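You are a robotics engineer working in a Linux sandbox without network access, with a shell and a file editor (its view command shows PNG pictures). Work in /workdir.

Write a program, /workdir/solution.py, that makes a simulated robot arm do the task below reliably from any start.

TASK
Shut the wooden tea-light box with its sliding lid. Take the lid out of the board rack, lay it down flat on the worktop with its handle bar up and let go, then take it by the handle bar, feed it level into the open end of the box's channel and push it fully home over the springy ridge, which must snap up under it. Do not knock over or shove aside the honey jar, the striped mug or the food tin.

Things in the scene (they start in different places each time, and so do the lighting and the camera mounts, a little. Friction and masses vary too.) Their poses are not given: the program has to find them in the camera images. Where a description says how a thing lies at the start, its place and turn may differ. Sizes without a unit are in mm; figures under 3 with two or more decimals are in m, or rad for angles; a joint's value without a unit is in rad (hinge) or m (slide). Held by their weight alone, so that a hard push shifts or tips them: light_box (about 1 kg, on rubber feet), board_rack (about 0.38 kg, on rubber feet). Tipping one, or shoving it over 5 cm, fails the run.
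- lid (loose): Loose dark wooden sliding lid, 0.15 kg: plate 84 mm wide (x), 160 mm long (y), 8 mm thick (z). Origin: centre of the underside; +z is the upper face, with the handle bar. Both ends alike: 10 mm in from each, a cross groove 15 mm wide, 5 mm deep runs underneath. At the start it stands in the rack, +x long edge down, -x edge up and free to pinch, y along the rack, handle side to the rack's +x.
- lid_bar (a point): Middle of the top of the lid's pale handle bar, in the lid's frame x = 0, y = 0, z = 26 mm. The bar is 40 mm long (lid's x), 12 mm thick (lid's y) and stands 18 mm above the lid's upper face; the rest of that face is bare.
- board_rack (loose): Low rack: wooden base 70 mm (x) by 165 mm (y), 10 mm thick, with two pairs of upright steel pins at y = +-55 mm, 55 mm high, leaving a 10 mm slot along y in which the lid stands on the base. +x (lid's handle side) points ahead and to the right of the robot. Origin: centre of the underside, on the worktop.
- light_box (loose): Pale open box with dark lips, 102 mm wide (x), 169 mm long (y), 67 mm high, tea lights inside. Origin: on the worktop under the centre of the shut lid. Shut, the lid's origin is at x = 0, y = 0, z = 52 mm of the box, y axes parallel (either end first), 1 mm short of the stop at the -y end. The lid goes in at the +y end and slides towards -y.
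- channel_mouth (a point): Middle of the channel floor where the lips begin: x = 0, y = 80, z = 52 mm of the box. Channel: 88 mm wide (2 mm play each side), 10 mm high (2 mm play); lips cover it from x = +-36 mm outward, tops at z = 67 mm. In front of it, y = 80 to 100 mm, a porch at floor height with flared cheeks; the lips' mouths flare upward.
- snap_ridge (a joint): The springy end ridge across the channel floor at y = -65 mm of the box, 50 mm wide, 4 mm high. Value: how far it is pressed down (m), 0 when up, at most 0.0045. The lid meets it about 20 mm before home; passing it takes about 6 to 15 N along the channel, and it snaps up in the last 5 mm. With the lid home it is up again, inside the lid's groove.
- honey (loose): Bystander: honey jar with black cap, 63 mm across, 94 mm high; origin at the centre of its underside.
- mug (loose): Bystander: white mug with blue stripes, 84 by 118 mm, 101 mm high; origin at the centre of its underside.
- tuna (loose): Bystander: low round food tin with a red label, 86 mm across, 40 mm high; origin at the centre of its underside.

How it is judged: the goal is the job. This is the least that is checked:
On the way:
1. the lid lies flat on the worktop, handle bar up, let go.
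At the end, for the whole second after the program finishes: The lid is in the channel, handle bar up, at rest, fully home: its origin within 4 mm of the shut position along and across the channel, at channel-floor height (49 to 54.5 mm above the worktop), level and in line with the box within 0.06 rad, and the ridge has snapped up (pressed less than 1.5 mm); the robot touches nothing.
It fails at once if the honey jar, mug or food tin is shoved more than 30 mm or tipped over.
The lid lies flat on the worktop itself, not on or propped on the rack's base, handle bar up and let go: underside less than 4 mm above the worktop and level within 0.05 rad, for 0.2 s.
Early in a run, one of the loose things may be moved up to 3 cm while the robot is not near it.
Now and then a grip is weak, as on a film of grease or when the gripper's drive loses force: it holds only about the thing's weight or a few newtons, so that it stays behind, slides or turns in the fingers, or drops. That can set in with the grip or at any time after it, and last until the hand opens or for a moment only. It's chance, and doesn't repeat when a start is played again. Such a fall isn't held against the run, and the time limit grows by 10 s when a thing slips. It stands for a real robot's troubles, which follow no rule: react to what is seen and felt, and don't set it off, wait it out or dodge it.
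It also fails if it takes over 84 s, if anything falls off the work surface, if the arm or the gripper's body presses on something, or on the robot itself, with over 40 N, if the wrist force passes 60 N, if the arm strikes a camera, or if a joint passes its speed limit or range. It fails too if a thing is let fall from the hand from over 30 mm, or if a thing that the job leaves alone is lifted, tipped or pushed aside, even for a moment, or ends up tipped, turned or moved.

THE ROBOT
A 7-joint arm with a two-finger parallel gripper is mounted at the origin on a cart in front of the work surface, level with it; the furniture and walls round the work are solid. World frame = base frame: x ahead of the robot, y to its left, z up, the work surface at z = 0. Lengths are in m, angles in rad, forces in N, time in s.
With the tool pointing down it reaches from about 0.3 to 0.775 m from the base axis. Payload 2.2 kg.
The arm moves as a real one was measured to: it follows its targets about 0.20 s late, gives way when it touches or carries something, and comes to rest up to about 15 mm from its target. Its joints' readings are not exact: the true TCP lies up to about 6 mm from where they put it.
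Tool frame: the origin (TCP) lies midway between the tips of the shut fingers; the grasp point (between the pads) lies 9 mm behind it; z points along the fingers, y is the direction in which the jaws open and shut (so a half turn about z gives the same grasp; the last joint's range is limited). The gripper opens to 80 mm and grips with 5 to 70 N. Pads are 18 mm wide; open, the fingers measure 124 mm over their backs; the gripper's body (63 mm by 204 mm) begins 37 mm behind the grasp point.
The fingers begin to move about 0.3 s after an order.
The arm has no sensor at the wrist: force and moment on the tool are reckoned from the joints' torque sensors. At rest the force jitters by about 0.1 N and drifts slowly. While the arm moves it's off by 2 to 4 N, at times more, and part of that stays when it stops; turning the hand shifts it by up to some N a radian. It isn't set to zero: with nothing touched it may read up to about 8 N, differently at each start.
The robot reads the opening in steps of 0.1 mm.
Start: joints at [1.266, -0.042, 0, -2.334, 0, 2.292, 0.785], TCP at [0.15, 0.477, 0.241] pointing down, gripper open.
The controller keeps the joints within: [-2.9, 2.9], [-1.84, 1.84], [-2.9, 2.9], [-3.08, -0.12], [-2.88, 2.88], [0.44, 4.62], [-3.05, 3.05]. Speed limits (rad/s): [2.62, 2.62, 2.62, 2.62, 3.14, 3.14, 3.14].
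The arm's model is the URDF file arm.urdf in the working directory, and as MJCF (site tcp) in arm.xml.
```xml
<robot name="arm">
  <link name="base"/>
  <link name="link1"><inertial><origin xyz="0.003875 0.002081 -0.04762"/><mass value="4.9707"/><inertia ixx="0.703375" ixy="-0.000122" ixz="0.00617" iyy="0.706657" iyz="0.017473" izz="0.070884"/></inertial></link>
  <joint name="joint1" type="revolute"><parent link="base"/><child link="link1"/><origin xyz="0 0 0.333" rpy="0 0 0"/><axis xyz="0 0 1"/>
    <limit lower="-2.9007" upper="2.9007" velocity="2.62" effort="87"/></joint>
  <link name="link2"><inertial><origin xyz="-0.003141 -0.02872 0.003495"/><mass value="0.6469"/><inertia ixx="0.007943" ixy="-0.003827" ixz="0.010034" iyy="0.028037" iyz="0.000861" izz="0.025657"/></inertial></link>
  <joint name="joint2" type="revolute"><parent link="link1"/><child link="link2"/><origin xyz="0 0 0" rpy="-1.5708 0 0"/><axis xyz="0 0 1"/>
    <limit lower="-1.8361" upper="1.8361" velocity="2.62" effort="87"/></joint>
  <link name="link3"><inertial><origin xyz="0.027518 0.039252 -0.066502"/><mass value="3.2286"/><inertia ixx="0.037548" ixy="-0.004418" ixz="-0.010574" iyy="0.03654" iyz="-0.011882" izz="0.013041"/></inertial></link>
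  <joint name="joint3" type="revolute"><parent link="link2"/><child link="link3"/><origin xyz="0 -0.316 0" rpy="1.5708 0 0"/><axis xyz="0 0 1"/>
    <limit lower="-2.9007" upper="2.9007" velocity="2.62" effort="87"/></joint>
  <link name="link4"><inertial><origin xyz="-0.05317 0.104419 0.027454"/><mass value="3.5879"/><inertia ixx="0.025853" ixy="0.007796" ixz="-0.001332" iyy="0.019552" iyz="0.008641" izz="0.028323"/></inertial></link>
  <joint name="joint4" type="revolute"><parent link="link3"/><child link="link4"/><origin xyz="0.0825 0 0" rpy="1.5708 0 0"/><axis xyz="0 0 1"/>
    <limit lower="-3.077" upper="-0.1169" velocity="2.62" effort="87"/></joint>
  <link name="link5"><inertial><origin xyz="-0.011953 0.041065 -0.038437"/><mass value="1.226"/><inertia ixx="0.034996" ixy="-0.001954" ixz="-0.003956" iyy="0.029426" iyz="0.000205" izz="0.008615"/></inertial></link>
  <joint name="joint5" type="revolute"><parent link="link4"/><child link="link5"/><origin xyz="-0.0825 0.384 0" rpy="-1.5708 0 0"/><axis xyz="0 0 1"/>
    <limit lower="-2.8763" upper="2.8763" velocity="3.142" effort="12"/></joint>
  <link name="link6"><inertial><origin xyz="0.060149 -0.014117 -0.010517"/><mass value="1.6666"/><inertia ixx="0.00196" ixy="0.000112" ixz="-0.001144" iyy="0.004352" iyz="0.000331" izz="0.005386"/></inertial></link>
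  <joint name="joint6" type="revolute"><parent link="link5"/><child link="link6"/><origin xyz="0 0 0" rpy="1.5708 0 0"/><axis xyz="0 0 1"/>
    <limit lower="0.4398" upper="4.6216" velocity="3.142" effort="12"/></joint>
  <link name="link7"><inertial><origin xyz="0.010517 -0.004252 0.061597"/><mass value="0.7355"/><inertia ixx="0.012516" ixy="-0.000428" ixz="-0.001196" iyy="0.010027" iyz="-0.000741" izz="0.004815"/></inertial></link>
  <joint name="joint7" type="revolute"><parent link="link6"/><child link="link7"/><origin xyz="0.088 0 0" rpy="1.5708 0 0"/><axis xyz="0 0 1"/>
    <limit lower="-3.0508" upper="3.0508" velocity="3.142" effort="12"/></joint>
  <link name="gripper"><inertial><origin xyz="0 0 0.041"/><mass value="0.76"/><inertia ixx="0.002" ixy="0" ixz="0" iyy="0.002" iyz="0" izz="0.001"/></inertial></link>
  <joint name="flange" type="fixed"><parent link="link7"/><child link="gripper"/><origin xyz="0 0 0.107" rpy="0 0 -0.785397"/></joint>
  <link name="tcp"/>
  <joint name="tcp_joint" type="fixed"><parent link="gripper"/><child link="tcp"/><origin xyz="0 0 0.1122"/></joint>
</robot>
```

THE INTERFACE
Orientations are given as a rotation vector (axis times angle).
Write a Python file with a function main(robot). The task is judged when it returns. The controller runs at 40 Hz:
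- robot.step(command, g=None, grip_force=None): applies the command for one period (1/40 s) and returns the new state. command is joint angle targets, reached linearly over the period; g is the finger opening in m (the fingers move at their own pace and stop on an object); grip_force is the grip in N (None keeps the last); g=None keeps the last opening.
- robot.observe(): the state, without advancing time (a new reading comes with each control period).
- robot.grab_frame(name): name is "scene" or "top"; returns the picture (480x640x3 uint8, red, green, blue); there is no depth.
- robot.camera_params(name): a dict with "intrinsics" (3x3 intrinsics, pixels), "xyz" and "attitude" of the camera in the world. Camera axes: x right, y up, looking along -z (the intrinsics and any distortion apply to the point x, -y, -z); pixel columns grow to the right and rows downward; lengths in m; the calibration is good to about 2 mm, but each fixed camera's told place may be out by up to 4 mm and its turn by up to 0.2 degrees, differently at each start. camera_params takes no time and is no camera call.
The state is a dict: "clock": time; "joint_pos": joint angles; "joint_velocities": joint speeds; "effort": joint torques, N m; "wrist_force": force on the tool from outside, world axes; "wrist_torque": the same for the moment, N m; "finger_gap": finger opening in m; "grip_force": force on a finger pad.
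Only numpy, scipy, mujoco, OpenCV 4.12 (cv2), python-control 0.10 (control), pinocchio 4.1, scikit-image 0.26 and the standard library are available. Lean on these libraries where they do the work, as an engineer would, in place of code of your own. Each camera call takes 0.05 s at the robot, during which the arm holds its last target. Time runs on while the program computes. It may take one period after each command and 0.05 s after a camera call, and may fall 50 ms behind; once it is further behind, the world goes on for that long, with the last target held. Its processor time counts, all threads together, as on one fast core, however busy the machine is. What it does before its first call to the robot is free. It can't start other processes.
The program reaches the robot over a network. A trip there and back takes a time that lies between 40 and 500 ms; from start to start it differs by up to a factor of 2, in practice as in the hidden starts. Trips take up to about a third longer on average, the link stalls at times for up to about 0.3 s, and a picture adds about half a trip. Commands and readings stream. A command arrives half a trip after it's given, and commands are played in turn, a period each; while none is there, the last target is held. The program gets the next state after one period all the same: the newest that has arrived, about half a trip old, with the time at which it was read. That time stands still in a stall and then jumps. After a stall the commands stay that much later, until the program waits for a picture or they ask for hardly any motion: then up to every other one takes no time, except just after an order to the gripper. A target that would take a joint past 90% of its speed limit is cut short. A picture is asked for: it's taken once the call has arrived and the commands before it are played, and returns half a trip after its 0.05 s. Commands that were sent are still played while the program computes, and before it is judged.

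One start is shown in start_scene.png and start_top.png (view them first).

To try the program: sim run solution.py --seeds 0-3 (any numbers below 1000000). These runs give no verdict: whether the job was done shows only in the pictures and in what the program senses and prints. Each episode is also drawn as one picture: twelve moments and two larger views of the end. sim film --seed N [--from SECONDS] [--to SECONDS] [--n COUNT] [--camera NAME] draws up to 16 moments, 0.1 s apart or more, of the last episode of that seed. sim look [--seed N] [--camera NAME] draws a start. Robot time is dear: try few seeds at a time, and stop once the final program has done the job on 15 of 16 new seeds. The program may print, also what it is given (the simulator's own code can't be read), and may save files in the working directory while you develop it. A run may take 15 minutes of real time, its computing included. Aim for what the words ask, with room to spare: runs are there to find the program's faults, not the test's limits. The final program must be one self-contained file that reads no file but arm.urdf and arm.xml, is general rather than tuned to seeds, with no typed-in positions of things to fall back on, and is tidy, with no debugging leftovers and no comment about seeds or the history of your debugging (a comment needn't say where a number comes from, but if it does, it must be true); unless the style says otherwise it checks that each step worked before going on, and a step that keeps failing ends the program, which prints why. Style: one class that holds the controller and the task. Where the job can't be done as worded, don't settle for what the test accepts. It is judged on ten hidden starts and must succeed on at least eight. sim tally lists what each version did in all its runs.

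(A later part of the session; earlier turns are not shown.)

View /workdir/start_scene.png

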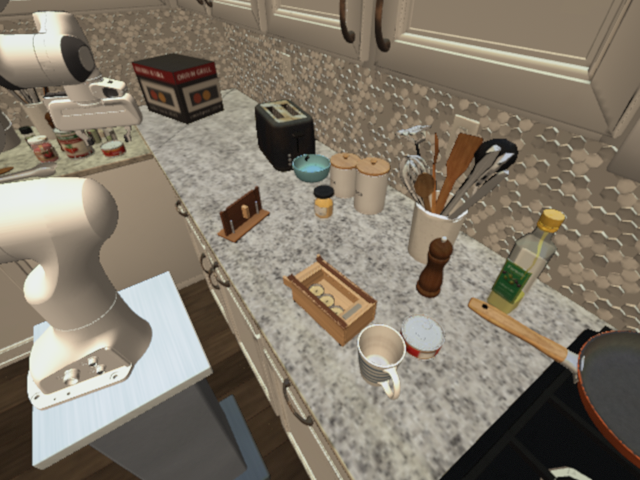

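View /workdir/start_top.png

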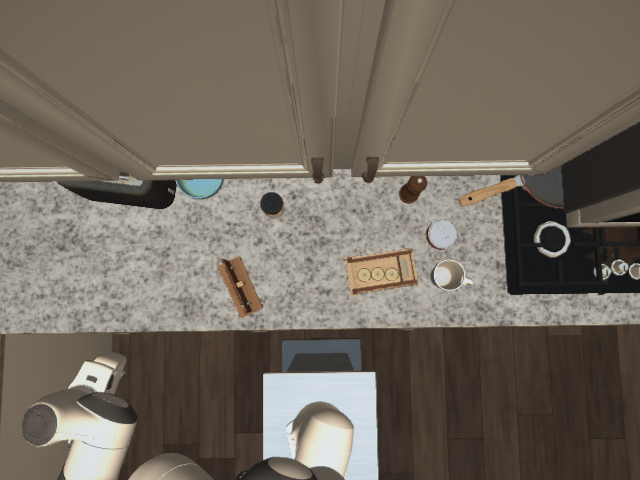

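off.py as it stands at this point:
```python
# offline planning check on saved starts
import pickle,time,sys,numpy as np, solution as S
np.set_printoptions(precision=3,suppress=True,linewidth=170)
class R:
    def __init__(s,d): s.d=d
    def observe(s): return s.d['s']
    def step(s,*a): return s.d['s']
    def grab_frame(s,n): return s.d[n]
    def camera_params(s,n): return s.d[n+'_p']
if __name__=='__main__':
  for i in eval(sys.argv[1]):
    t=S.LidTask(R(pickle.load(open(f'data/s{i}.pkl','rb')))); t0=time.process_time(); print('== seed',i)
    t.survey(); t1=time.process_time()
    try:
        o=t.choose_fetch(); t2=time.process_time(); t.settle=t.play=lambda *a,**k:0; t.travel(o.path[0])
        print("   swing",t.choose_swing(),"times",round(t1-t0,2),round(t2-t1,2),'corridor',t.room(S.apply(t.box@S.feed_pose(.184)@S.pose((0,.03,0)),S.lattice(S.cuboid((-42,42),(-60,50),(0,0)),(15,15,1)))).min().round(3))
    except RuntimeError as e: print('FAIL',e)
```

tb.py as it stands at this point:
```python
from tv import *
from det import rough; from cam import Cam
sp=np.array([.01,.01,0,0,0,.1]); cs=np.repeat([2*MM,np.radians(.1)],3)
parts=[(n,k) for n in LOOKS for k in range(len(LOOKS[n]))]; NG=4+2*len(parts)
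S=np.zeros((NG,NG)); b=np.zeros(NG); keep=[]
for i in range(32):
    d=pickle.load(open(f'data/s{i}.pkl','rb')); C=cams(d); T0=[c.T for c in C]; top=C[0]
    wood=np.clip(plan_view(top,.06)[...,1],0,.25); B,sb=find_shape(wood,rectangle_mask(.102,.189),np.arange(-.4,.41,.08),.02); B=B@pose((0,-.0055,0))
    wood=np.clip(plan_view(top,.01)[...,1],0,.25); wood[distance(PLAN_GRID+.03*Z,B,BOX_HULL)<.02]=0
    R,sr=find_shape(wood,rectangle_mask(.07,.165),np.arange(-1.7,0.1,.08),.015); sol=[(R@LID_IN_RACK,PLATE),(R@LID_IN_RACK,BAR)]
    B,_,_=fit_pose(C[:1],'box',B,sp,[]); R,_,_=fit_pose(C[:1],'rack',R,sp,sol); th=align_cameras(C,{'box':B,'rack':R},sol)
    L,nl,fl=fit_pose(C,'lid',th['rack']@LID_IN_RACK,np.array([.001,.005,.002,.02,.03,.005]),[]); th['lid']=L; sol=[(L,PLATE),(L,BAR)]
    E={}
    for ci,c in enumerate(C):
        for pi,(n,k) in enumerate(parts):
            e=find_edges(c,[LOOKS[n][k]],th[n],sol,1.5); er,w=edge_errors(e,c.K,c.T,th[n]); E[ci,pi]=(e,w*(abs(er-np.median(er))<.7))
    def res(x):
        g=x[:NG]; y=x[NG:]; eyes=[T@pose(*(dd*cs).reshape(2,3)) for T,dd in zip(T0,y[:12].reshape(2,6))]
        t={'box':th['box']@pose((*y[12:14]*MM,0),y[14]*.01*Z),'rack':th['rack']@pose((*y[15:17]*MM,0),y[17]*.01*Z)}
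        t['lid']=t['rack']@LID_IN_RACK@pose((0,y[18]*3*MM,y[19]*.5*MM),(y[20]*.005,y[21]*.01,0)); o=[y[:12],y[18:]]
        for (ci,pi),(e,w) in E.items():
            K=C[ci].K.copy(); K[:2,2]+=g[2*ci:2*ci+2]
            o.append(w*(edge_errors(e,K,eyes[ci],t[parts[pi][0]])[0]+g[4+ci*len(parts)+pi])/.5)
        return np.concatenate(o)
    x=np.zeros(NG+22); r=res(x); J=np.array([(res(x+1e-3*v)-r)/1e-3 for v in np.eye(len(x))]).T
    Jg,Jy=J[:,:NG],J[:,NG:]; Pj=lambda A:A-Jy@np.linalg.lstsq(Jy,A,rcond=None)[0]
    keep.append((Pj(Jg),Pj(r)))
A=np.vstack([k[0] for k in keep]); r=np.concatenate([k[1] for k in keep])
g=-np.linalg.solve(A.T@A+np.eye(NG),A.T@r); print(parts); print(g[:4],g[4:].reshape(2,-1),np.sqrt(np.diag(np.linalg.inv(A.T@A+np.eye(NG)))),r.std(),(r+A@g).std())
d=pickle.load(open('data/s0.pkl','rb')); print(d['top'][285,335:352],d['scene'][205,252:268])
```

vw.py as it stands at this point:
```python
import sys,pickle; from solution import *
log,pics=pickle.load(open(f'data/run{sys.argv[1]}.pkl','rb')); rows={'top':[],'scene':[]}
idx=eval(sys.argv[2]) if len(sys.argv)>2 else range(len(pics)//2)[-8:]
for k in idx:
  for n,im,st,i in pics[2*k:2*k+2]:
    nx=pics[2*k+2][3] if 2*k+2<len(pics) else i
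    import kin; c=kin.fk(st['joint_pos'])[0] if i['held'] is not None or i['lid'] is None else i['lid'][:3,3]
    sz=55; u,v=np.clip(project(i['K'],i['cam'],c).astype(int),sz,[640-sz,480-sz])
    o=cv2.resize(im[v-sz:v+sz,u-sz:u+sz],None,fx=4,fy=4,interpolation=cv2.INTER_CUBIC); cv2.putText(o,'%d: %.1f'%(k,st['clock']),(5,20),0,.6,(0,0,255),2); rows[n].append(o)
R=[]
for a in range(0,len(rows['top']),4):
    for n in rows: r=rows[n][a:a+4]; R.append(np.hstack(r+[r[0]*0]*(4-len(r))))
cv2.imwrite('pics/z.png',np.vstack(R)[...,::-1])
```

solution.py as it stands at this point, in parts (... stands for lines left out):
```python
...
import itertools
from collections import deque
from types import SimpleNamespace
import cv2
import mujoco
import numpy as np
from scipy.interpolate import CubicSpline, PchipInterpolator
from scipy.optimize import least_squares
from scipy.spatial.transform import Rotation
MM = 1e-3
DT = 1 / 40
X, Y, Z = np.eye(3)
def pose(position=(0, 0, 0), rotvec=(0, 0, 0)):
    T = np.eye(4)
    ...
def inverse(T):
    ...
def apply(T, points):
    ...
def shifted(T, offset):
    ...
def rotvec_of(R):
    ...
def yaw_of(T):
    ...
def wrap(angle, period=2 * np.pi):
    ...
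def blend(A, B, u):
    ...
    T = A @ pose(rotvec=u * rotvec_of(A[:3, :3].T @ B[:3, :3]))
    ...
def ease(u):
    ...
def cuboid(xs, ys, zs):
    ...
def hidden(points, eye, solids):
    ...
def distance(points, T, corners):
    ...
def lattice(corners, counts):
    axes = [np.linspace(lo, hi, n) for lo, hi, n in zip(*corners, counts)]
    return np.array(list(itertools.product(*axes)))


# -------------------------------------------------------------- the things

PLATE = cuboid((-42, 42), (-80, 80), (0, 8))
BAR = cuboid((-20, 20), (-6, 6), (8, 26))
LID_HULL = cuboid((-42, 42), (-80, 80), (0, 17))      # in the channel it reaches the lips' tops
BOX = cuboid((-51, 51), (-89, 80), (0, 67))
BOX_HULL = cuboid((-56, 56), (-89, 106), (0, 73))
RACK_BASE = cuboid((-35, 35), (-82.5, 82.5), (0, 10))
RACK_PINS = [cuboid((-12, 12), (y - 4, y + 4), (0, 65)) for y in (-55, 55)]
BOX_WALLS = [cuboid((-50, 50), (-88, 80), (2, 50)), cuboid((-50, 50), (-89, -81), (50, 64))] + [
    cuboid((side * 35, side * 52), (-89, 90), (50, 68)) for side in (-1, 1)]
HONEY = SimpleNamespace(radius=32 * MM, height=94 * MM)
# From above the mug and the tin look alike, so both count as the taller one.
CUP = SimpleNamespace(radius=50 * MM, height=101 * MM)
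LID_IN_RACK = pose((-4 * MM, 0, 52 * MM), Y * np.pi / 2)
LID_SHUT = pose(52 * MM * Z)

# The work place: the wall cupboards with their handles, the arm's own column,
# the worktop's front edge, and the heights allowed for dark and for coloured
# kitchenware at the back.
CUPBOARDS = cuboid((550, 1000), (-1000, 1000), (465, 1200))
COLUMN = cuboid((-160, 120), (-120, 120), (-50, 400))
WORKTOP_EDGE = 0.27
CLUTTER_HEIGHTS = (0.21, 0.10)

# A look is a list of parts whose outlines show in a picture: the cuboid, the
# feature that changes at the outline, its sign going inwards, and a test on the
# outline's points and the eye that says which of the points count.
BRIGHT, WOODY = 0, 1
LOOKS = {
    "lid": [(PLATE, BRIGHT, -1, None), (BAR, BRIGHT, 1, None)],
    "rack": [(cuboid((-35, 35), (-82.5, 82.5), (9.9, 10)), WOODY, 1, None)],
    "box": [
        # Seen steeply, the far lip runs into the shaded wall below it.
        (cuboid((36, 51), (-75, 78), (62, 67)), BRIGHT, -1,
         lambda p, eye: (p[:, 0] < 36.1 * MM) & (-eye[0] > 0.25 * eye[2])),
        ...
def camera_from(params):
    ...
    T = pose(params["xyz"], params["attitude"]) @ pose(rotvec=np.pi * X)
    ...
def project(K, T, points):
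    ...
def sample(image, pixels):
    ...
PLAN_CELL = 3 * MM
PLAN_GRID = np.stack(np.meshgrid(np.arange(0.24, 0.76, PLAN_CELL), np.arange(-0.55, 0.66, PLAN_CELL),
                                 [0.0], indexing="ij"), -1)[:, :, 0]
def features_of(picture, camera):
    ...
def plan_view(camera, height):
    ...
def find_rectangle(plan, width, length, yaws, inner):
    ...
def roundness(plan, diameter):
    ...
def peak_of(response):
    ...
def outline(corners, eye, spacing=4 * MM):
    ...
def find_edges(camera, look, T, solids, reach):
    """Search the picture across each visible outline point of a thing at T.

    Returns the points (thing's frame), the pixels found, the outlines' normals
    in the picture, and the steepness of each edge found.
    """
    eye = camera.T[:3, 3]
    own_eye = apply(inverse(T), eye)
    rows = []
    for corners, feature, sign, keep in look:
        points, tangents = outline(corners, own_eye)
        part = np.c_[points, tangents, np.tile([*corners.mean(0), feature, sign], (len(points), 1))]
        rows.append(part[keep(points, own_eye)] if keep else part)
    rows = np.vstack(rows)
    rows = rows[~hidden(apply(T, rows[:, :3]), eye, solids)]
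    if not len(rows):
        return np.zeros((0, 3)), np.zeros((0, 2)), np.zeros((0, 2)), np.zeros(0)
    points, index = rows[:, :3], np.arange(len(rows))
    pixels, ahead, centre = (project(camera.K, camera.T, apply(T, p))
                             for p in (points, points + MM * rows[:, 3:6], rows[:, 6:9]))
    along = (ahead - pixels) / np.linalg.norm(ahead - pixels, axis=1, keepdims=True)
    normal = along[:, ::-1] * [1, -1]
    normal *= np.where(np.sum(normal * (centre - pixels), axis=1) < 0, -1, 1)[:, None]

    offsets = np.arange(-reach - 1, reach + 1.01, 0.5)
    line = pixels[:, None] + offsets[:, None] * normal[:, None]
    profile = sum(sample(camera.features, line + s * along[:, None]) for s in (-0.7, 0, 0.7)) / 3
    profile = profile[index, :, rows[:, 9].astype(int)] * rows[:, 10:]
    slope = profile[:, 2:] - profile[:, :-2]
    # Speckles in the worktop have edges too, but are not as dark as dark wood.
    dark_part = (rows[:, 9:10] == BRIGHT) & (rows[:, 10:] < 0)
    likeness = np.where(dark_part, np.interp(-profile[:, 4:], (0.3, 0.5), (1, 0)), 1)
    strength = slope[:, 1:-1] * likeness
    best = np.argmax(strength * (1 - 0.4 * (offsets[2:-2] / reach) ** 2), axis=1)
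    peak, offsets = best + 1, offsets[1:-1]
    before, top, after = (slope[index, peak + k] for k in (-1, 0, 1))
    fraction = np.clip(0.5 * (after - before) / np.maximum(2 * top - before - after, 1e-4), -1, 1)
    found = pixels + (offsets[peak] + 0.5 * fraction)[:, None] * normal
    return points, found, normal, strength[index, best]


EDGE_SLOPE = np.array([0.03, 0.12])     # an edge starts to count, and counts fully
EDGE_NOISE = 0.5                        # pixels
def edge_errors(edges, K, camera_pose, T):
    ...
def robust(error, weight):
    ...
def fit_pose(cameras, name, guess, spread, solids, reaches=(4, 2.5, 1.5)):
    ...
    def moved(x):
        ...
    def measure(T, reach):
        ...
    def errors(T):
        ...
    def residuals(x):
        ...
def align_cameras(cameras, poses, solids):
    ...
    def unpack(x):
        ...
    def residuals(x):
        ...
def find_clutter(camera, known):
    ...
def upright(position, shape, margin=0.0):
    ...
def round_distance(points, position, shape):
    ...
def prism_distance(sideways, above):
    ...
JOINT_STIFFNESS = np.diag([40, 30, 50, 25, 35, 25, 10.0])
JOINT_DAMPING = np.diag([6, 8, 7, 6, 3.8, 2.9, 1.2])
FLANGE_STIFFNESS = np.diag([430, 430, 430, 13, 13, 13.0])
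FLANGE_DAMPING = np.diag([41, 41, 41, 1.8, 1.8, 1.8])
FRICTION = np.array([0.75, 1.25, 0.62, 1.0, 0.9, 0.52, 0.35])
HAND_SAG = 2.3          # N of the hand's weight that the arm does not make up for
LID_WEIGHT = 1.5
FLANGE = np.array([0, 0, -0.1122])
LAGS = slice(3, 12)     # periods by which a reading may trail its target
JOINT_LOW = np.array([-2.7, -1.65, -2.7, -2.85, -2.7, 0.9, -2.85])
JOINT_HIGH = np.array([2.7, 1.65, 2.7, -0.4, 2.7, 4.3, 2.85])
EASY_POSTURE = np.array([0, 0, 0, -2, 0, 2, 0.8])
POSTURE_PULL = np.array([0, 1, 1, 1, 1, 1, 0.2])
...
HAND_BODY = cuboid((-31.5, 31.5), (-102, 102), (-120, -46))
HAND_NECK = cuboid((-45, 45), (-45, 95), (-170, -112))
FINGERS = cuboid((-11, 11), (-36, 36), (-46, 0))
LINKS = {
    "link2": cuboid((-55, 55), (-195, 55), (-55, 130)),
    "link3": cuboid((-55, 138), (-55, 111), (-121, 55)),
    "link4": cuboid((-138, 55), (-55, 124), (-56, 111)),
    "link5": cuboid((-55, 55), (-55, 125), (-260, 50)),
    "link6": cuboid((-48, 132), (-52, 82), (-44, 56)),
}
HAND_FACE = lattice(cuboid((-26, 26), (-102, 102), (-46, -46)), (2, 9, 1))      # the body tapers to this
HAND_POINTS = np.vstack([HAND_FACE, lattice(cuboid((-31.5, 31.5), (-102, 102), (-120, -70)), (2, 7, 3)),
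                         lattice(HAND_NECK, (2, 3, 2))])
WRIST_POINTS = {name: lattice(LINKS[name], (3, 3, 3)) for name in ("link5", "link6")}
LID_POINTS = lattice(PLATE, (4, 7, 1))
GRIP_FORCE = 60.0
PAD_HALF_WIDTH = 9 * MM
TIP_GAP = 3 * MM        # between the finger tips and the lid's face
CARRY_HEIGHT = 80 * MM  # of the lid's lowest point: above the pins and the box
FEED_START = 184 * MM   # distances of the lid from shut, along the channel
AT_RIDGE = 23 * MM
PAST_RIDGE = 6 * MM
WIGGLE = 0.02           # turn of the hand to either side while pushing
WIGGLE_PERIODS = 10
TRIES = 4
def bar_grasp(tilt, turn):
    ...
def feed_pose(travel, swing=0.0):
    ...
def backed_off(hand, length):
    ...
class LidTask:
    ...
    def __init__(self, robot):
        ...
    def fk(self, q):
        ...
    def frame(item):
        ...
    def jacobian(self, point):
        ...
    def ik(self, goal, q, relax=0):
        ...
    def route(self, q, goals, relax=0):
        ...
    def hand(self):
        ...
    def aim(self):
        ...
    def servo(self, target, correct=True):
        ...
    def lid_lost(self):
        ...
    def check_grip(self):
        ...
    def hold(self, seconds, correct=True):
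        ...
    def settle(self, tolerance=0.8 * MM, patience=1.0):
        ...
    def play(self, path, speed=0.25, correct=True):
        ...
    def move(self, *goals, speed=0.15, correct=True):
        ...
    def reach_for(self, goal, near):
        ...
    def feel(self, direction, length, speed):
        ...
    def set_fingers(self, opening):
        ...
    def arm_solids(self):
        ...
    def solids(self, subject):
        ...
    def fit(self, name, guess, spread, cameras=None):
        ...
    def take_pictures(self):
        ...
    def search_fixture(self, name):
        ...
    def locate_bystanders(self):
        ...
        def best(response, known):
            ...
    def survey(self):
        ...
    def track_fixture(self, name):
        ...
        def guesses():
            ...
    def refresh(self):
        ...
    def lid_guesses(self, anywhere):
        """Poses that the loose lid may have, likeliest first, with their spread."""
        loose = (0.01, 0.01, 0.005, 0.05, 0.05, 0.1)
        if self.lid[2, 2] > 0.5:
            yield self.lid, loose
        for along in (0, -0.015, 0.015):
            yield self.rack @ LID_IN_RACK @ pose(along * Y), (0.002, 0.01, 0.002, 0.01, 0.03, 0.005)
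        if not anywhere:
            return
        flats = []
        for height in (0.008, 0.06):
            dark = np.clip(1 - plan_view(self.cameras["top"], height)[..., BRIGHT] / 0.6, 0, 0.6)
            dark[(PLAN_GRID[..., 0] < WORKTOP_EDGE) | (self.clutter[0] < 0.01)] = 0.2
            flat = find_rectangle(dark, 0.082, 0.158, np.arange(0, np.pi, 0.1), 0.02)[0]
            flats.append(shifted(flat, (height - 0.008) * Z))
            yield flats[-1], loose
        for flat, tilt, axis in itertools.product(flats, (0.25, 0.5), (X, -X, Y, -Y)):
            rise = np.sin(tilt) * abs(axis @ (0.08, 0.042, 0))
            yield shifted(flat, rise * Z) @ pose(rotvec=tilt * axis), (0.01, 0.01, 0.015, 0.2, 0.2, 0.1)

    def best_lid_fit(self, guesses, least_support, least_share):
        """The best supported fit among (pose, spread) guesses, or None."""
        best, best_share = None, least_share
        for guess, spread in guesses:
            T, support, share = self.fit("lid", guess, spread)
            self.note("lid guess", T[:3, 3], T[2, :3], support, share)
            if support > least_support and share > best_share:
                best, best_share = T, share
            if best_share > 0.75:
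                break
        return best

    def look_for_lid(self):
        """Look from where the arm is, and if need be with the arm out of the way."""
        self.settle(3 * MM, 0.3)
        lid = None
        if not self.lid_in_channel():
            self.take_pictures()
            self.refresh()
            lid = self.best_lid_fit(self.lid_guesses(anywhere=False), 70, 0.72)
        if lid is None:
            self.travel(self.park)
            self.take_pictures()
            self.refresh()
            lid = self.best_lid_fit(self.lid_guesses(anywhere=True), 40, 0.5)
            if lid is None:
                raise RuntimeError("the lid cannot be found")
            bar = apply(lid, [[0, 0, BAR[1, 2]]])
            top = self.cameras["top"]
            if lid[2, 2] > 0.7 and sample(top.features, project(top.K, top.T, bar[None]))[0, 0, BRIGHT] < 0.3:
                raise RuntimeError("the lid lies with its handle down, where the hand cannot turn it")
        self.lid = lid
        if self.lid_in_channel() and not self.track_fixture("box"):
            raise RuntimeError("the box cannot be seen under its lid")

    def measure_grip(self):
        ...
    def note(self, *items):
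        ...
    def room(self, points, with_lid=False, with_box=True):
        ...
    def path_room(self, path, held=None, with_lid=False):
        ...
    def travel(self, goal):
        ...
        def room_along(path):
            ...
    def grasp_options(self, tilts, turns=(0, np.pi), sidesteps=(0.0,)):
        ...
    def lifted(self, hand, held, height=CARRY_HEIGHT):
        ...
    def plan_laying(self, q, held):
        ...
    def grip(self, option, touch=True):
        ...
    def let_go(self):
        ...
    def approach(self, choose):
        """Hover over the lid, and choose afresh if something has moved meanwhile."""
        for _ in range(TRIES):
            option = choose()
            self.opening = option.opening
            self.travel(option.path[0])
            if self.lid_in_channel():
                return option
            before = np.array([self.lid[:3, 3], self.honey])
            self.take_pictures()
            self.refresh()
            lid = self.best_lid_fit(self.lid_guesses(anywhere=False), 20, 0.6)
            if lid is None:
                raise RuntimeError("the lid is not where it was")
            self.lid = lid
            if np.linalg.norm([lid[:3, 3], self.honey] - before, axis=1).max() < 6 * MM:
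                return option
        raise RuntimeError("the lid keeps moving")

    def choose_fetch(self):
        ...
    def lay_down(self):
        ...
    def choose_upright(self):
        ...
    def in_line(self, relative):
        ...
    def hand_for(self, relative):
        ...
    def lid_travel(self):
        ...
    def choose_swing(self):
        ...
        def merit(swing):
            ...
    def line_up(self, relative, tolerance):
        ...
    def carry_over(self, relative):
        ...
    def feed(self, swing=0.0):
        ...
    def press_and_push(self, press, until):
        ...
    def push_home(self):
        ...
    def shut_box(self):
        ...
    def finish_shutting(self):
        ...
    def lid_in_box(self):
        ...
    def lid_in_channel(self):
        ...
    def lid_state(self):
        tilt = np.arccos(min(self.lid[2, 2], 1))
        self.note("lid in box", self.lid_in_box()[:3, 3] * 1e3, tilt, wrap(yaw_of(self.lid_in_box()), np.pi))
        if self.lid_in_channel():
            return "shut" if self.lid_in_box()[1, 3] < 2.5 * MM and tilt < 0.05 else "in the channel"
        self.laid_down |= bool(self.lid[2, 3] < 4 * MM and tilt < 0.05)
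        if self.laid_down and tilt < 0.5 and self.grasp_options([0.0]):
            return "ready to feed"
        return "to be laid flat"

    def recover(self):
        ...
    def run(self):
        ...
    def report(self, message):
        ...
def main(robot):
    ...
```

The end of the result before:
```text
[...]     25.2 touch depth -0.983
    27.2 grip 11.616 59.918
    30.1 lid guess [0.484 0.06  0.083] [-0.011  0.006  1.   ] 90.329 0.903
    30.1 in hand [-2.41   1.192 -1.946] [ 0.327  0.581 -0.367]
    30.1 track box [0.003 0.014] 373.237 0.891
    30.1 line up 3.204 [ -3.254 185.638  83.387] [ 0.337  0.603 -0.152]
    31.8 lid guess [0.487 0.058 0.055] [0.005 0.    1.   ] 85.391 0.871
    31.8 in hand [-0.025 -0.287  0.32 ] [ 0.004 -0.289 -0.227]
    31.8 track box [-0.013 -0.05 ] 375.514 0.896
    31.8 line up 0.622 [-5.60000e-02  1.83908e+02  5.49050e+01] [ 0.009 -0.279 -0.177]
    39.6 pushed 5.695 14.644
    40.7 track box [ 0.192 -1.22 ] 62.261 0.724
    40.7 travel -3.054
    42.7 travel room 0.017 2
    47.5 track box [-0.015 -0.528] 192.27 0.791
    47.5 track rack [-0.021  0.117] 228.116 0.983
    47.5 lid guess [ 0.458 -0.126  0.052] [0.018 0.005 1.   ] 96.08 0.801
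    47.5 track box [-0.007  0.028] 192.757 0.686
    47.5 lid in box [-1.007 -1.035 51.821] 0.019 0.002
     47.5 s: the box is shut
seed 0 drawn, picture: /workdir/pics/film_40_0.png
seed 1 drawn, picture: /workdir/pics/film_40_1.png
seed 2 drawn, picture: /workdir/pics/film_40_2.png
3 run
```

```bash
cd /workdir; wc -l solution.py; grep -n "def " solution.py | awk '{print $3,$2}' | sort | uniq -d | head; cat > vs.py <<'E'
import sys,pickle; from solution import *
from off import R
def restore(seed,k):
    log,pics=pickle.load(open(f'data/run{seed}.pkl','rb')); d=pickle.load(open('data/s0.pkl','rb')); t=LidTask(R(d)); ims={}
    for n,im,st,i in pics[2*k:][:2]:
        c=t.cameras[n]; c.T=i['cam']; c.features=features_of(im,c); t.state=st; ims[n]=im
        for a in 'box rack lid held skew honey cups'.split(): setattr(t,a,i[a])
    t.clutter=find_clutter(t.cameras['top'],[(t.box,BOX_HULL)])
    return t,ims
def draw(t,ims,items,ctr,sz=50,sc=5):
  out=[]
  for n,c in t.cameras.items():
    u,v=project(c.K,c.T,np.asarray(ctr)).astype(int); u=np.clip(u,sz,640-sz);v=np.clip(v,sz,480-sz)
    o=cv2.resize(ims[n][v-sz:v+sz,u-sz:u+sz],None,fx=sc,fy=sc,interpolation=cv2.INTER_CUBIC)
    for name,T in items:
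        e=find_edges(c,LOOKS[name],T,t.solids(name)+([(T,PLATE),(T,BAR)] if name=='lid' else []),1.5); er,w=edge_errors(e,c.K,c.T,T)
        for p,a,b in zip(project(c.K,c.T,apply(T,e[0])),er,w): cv2.circle(o,((p-[u-sz,v-sz]+.5)*sc).astype(int),2,((0,255,0) if name=='box' else (0,255,255)) if abs(a)<.8 and b>.5 else (255,0,0),-1)
    out.append(o)
  return np.hstack(out)
if __name__=='__main__':
  rows=[]
  for seed in (0,1,2):
    r=[]
    for k in (8,9):
        t,ims=restore(seed,k); B=t.fit('box',t.box,(.004,.004,0,0,0,.03))[0]; L=t.fit('lid',t.lid,(0.01, 0.01, 0.005, 0.05, 0.05, 0.1))[0]
        r.append(draw(t,ims,[('box',B),('lid',L)],B[:3,3]+.04*Z))
    rows.append(np.hstack(r))
  cv2.imwrite('pics/z.png',np.vstack(rows)[...,::-1])
E
python vs.py
```

View /workdir/pics/z.png

```text
1259 solution.py
residuals(x): def
```

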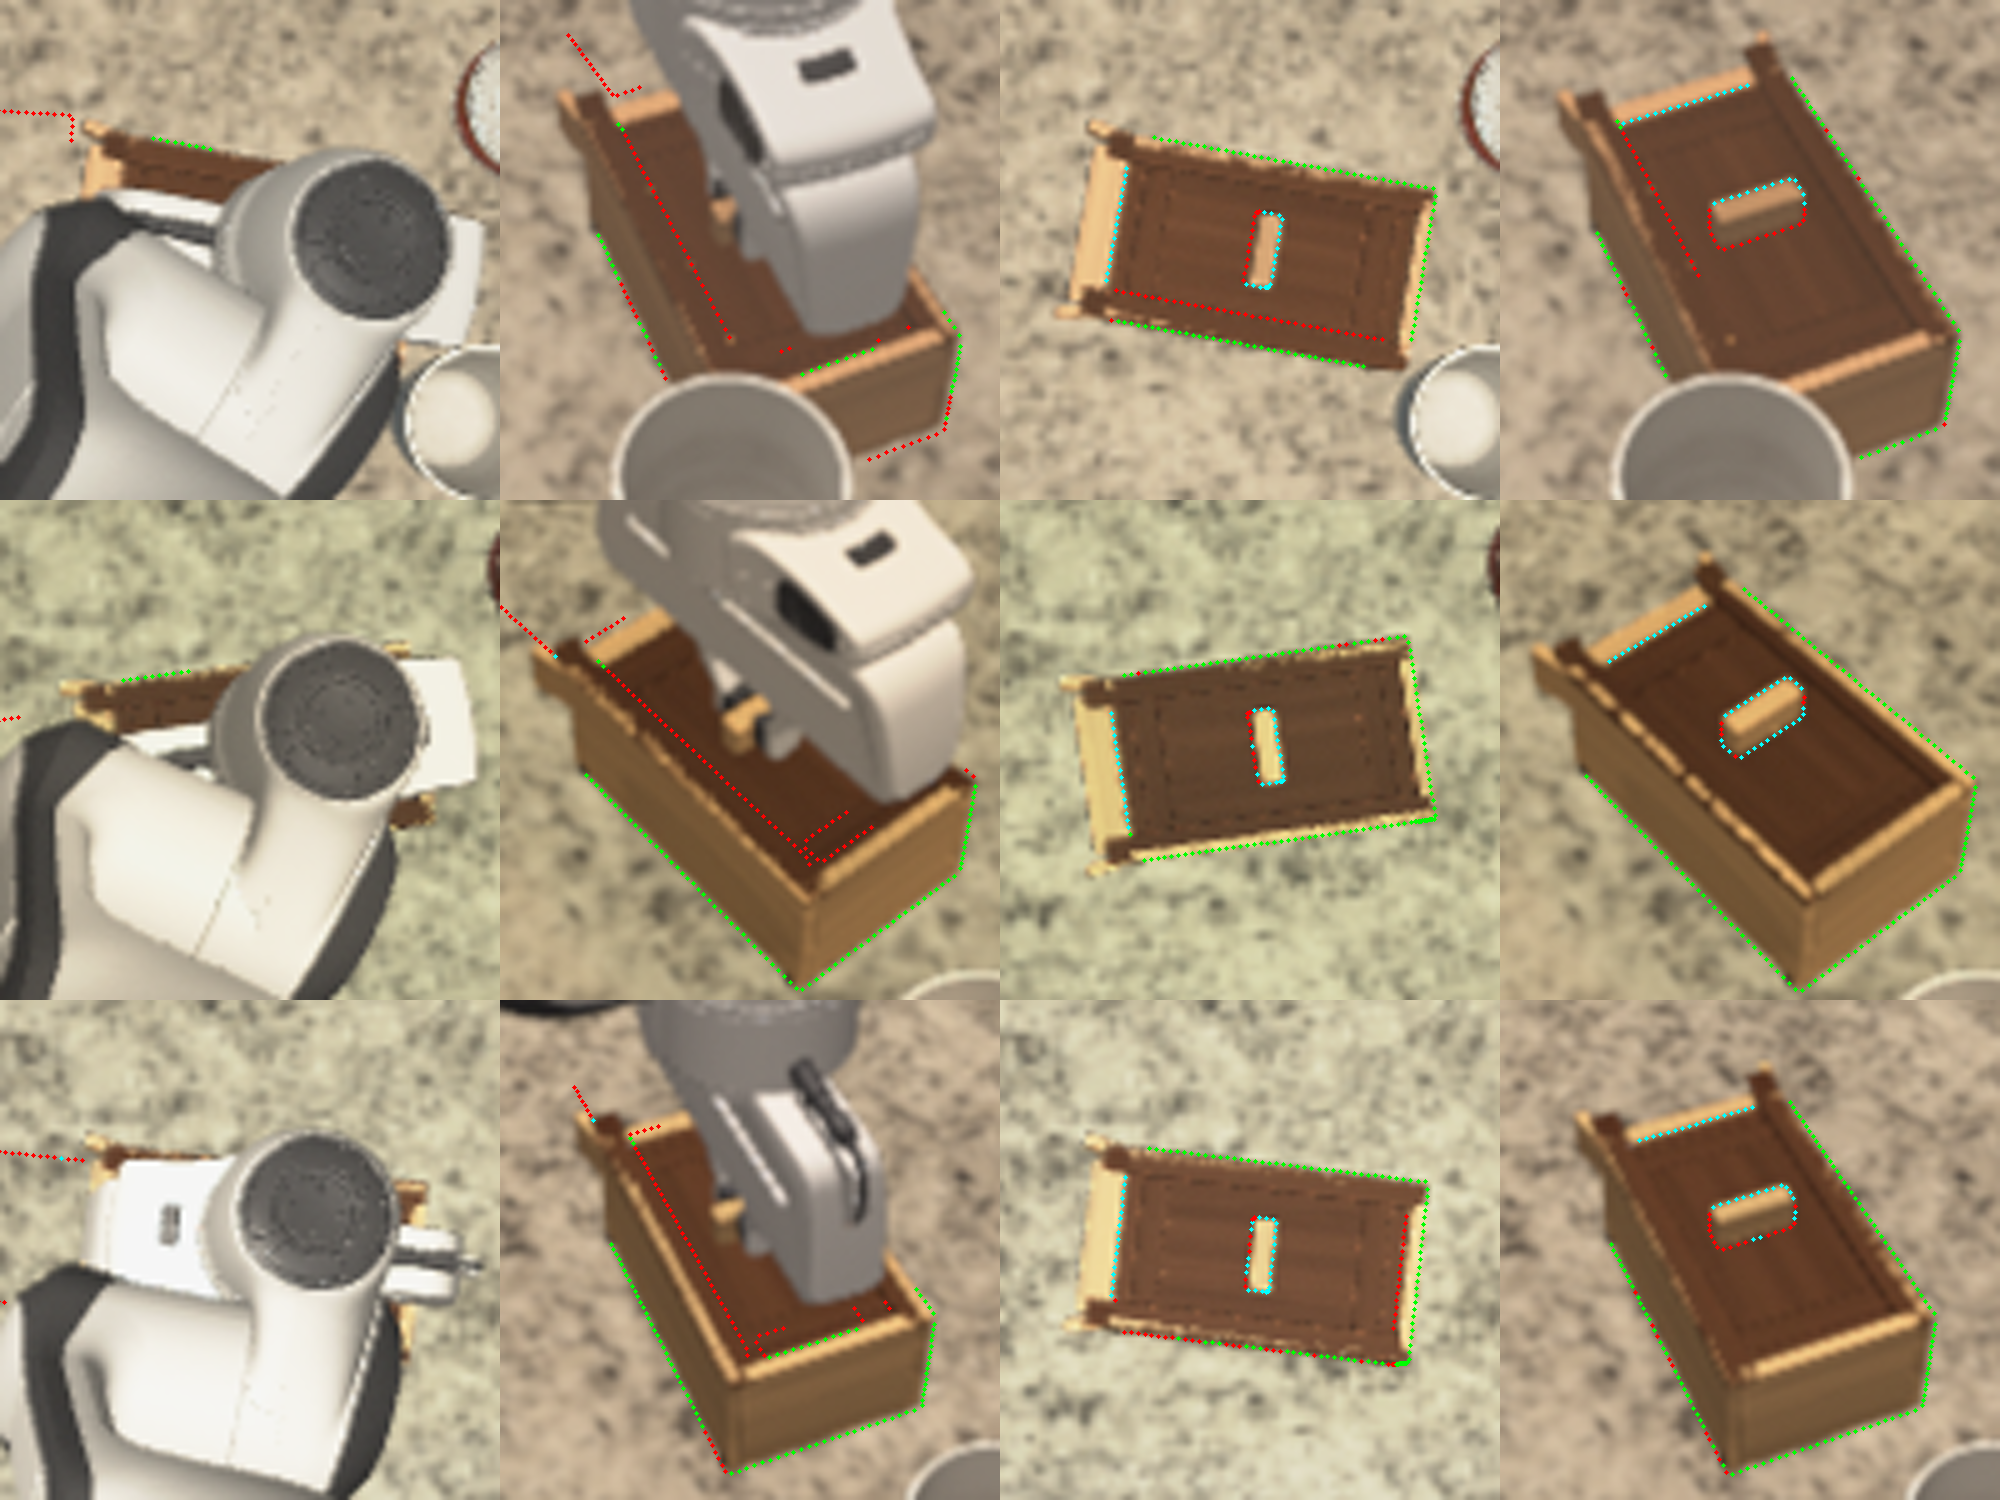

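```bash
cd /workdir; cat > ed.py <<'E'
s=open('solution.py').read()
def rep(a,b):
    global s
    assert s.count(a)>=1,a
    s=s.replace(a,b)
def between(a,b,new):
    global s
    i=s.index(a); j=s.index(b,i); s=s[:i]+new+s[j:]
def save(): open('solution.py','w').write(s)
E
python - <<'E'
exec(open('ed.py').read())
rep("(0, 17))      # in the channel it reaches the lips' tops","(0, 22))      # in the channel the lid masks the lips' edges")
rep("(BAR, BRIGHT, 1, None)]","(cuboid((-20, 20), (-6, 6), (25.9, 26)), BRIGHT, 1, None)]")
rep("    strength = slope[:, 1:-1] * likeness\n","    strength = slope[:, 1:-1] * likeness * np.where(rows[:, 9:10] == WOODY, 1.7, 1)\n")
rep('''            if support > least_support and share > best_share:''','''            sunk = min(distance(T[:3, 3], self.box, BOX_WALLS[0]), apply(T, LID_POINTS)[:, 2].min()) < -8 * MM
            if support > least_support and share > best_share and not sunk:''')
rep('''        if self.lid[2, 2] > 0.5:
            yield self.lid, loose
''','''        if self.lid_in_channel():
            travel = self.lid_in_box()[1, 3]
            for y in (max(travel, 0), travel + 0.01, travel + 0.02):
                yield self.in_line(shifted(LID_SHUT, y * Y)), (0.002, 0.01, 0.002, 0.02, 0.005, 0.01)
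        if self.lid[2, 2] > 0.5:
            yield self.lid, loose
''')
rep('''        self.lid = lid
        if self.lid_in_channel() and not self.track_fixture("box"):''','''        self.lid = lid
        if self.lid_in_channel() and not self.track_fixture("box"):''')
save()
E
cat > t2.py <<'E'
from vs import *
np.set_printoptions(precision=3,suppress=True,linewidth=170)
for seed in (0,1,2):
    print('seed',seed)
    t,ims=restore(seed,8); t.lid=t.hand()@t.held; t.track_fixture('box')
    t,ims=restore(seed,9); t.refresh(); t.lid=t.best_lid_fit(t.lid_guesses(True),40,.5); t.track_fixture('box'); print(t.lid_state())
    for k in (2,3,6,7):
        t,ims=restore(seed,k); t.take_pictures=lambda:0; t.measure_grip()
E
python t2.py; python off.py "range(0,32,3)" | grep -E "guess|FAIL"; sed -n 1,130p solution.py | head -60; awk 'NF==0' solution.py | wc -l
```

```text
seed 0
41.0 track box [-0.387 -2.063] 61.24 0.988
46.8 track box [-0.4   -2.362] 187.972 1.0
46.8 track rack [-0.026  0.208] 230.0 0.991
46.8 lid guess [ 0.434 -0.204  0.052] [-0.001  0.002  1.   ] 86.0 0.835
46.8 track box [-0.  0.] 186.972 0.995
46.8 lid in box [ 0.156 -0.773 51.762] 0.002 -0.0
shut
10.8 lid guess [0.464 0.291 0.122] [-1.     0.005  0.003] 63.0 0.969
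10.8 in hand [ 0.695 -2.785 -1.5  ] [-0.021 -0.702  0.068]
16.7 lid guess [0.475 0.09  0.026] [0.004 0.002 1.   ] 103.726 0.969
16.7 in hand [-0.719 -0.149  1.159] [ 0.109 -0.261 -0.69 ]
30.7 lid guess [ 0.465 -0.022  0.081] [-0.012 -0.     1.   ] 84.0 0.988
30.7 in hand [-0.546  0.312 -3.609] [ 0.043  0.503 -0.368]
32.4 lid guess [ 0.467 -0.019  0.053] [ 0.002 -0.     1.   ] 84.686 0.952
32.4 in hand [ 0.41   1.372 -1.433] [ 0.023 -0.137 -0.08 ]
seed 1
41.2 track box [0.106 0.104] 93.0 1.0
46.2 track box [-0.384 -0.436] 241.0 0.992
46.2 track rack [-0.021  0.021] 227.842 0.982
46.2 lid guess [ 0.465 -0.148  0.051] [-0.001  0.015  1.   ] 85.0 1.0
46.2 track box [-0.001  0.005] 241.0 0.992
46.2 lid in box [ 0.818 -1.903 50.905] 0.015 0.001
shut
10.2 lid guess [0.467 0.199 0.121] [-1.     0.004 -0.016] 41.0 1.0
10.2 in hand [ 1.313 -0.387 -2.171] [ 0.021 -0.13   0.091]
16.2 lid guess [0.419 0.357 0.033] [0.008 0.001 1.   ] 172.0 0.983
16.2 in hand [ 3.877 -2.552  7.482] [ 0.061 -0.5   -0.702]
30.5 lid guess [0.44  0.039 0.084] [-0.006  0.01   1.   ] 89.0 0.947
30.5 in hand [-1.344  1.67  -0.442] [ 0.591  0.291 -0.363]
32.2 lid guess [0.441 0.038 0.052] [ 0.006 -0.002  1.   ] 83.288 0.896
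32.2 in hand [ 0.591  0.899 -1.842] [-0.108 -0.342  0.153]
seed 2
40.7 track box [ 0.312 -1.11 ] 84.429 0.982
47.5 track box [ 0.055 -0.336] 223.975 0.922
47.5 track rack [-0.021  0.112] 228.893 0.987
47.5 lid guess [ 0.458 -0.126  0.052] [ 0.    -0.006  1.   ] 97.0 0.924
47.5 track box [-0.007 -0.029] 223.937 0.925
47.5 lid in box [-1.739 -0.702 52.308] 0.006 0.003
shut
11.2 lid guess [0.505 0.405 0.118] [-1.    -0.001 -0.015] 91.579 0.974
11.2 in hand [ 3.257  2.038 -4.063] [ 0.051  0.742 -0.167]
16.1 lid guess [0.441 0.177 0.032] [ 0.022 -0.006  1.   ] 190.13 0.985
16.1 in hand [-0.693 -5.064  6.119] [-0.578 -1.234 -0.812]
30.1 lid guess [0.484 0.06  0.083] [-0.01   0.006  1.   ] 93.259 0.992
30.1 in hand [-2.469  1.16  -1.885] [ 0.33   0.552 -0.364]
31.8 lid guess [0.487 0.058 0.055] [0.007 0.    1.   ] 85.77 0.932
31.8 in hand [-0.146 -0.341  0.467] [-0.001 -0.388 -0.231]
0.0 lid guess [0.464 0.294 0.053] [-1.     0.002 -0.005] 238.828 0.804
0.0 lid guess [0.461 0.403 0.052] [-1.     0.001  0.003] 243.135 0.813
0.0 lid guess [0.435 0.411 0.054] [-1.    -0.     0.001] 241.713 0.806
0.0 lid guess [0.398 0.287 0.054] [-1.    -0.001 -0.007] 232.749 0.776
0.0 lid guess [0.371 0.335 0.053] [-1.    -0.001 -0.007] 237.036 0.793
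0.0 lid guess [0.422 0.174 0.055] [-1.   -0.   -0.01] 217.153 0.724
0.0 lid guess [0.422 0.174 0.055] [-1.   -0.   -0.01] 217.185 0.724
0.0 lid guess [0.422 0.174 0.055] [-1.     0.    -0.011] 219.215 0.731
0.0 lid guess [0.413 0.407 0.053] [-1.     0.001 -0.006] 235.198 0.787
0.0 lid guess [0.497 0.292 0.055] [-1.     0.003 -0.004] 252.811 0.843
0.0 lid guess [0.361 0.419 0.054] [-1.    -0.     0.002] 236.549 0.788
0.0 lid guess [0.445 0.323 0.053] [-1.     0.001 -0.001] 242.501 0.808
0.0 lid guess [0.383 0.433 0.054] [-1.    -0.001 -0.006] 233.009 0.779
"""Shut the tea-light box with its sliding lid.

The lid is taken from the rack by its handle bar with the hand tilted, so that
a quarter turn about the jaw axis lays it flat on the worktop.  It is let go,
taken again from above, lined up with the channel by the cameras and pushed
home.  Poses are 4x4 matrices; lengths are in metres unless multiplied by MM.
"""
import itertools
from collections import deque
from types import SimpleNamespace

import cv2
import mujoco
import numpy as np
from scipy.interpolate import CubicSpline, PchipInterpolator
from scipy.optimize import least_squares
from scipy.spatial.transform import Rotation

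MM = 1e-3
DT = 1 / 40
X, Y, Z = np.eye(3)


# ---------------------------------------------------------------- geometry

def pose(position=(0, 0, 0), rotvec=(0, 0, 0)):
    T = np.eye(4)
    T[:3, :3] = cv2.Rodrigues(np.asarray(rotvec, float))[0]
    T[:3, 3] = position
    return T


def inverse(T):
    return np.linalg.inv(T)


def apply(T, points):
    return np.asarray(points) @ T[:3, :3].T + T[:3, 3]


def shifted(T, offset):
    """T moved by an offset given in world axes."""
    return pose(offset) @ T


def rotvec_of(R):
    return Rotation.from_matrix(R).as_rotvec()


def yaw_of(T):
    return np.arctan2(-T[0, 1], T[1, 1])


def wrap(angle, period=2 * np.pi):
    return (angle + period / 2) % period - period / 2


def blend(A, B, u):
    """The pose a share u of the way from A to B."""
    T = A @ pose(rotvec=u * rotvec_of(A[:3, :3].T @ B[:3, :3]))
185
```

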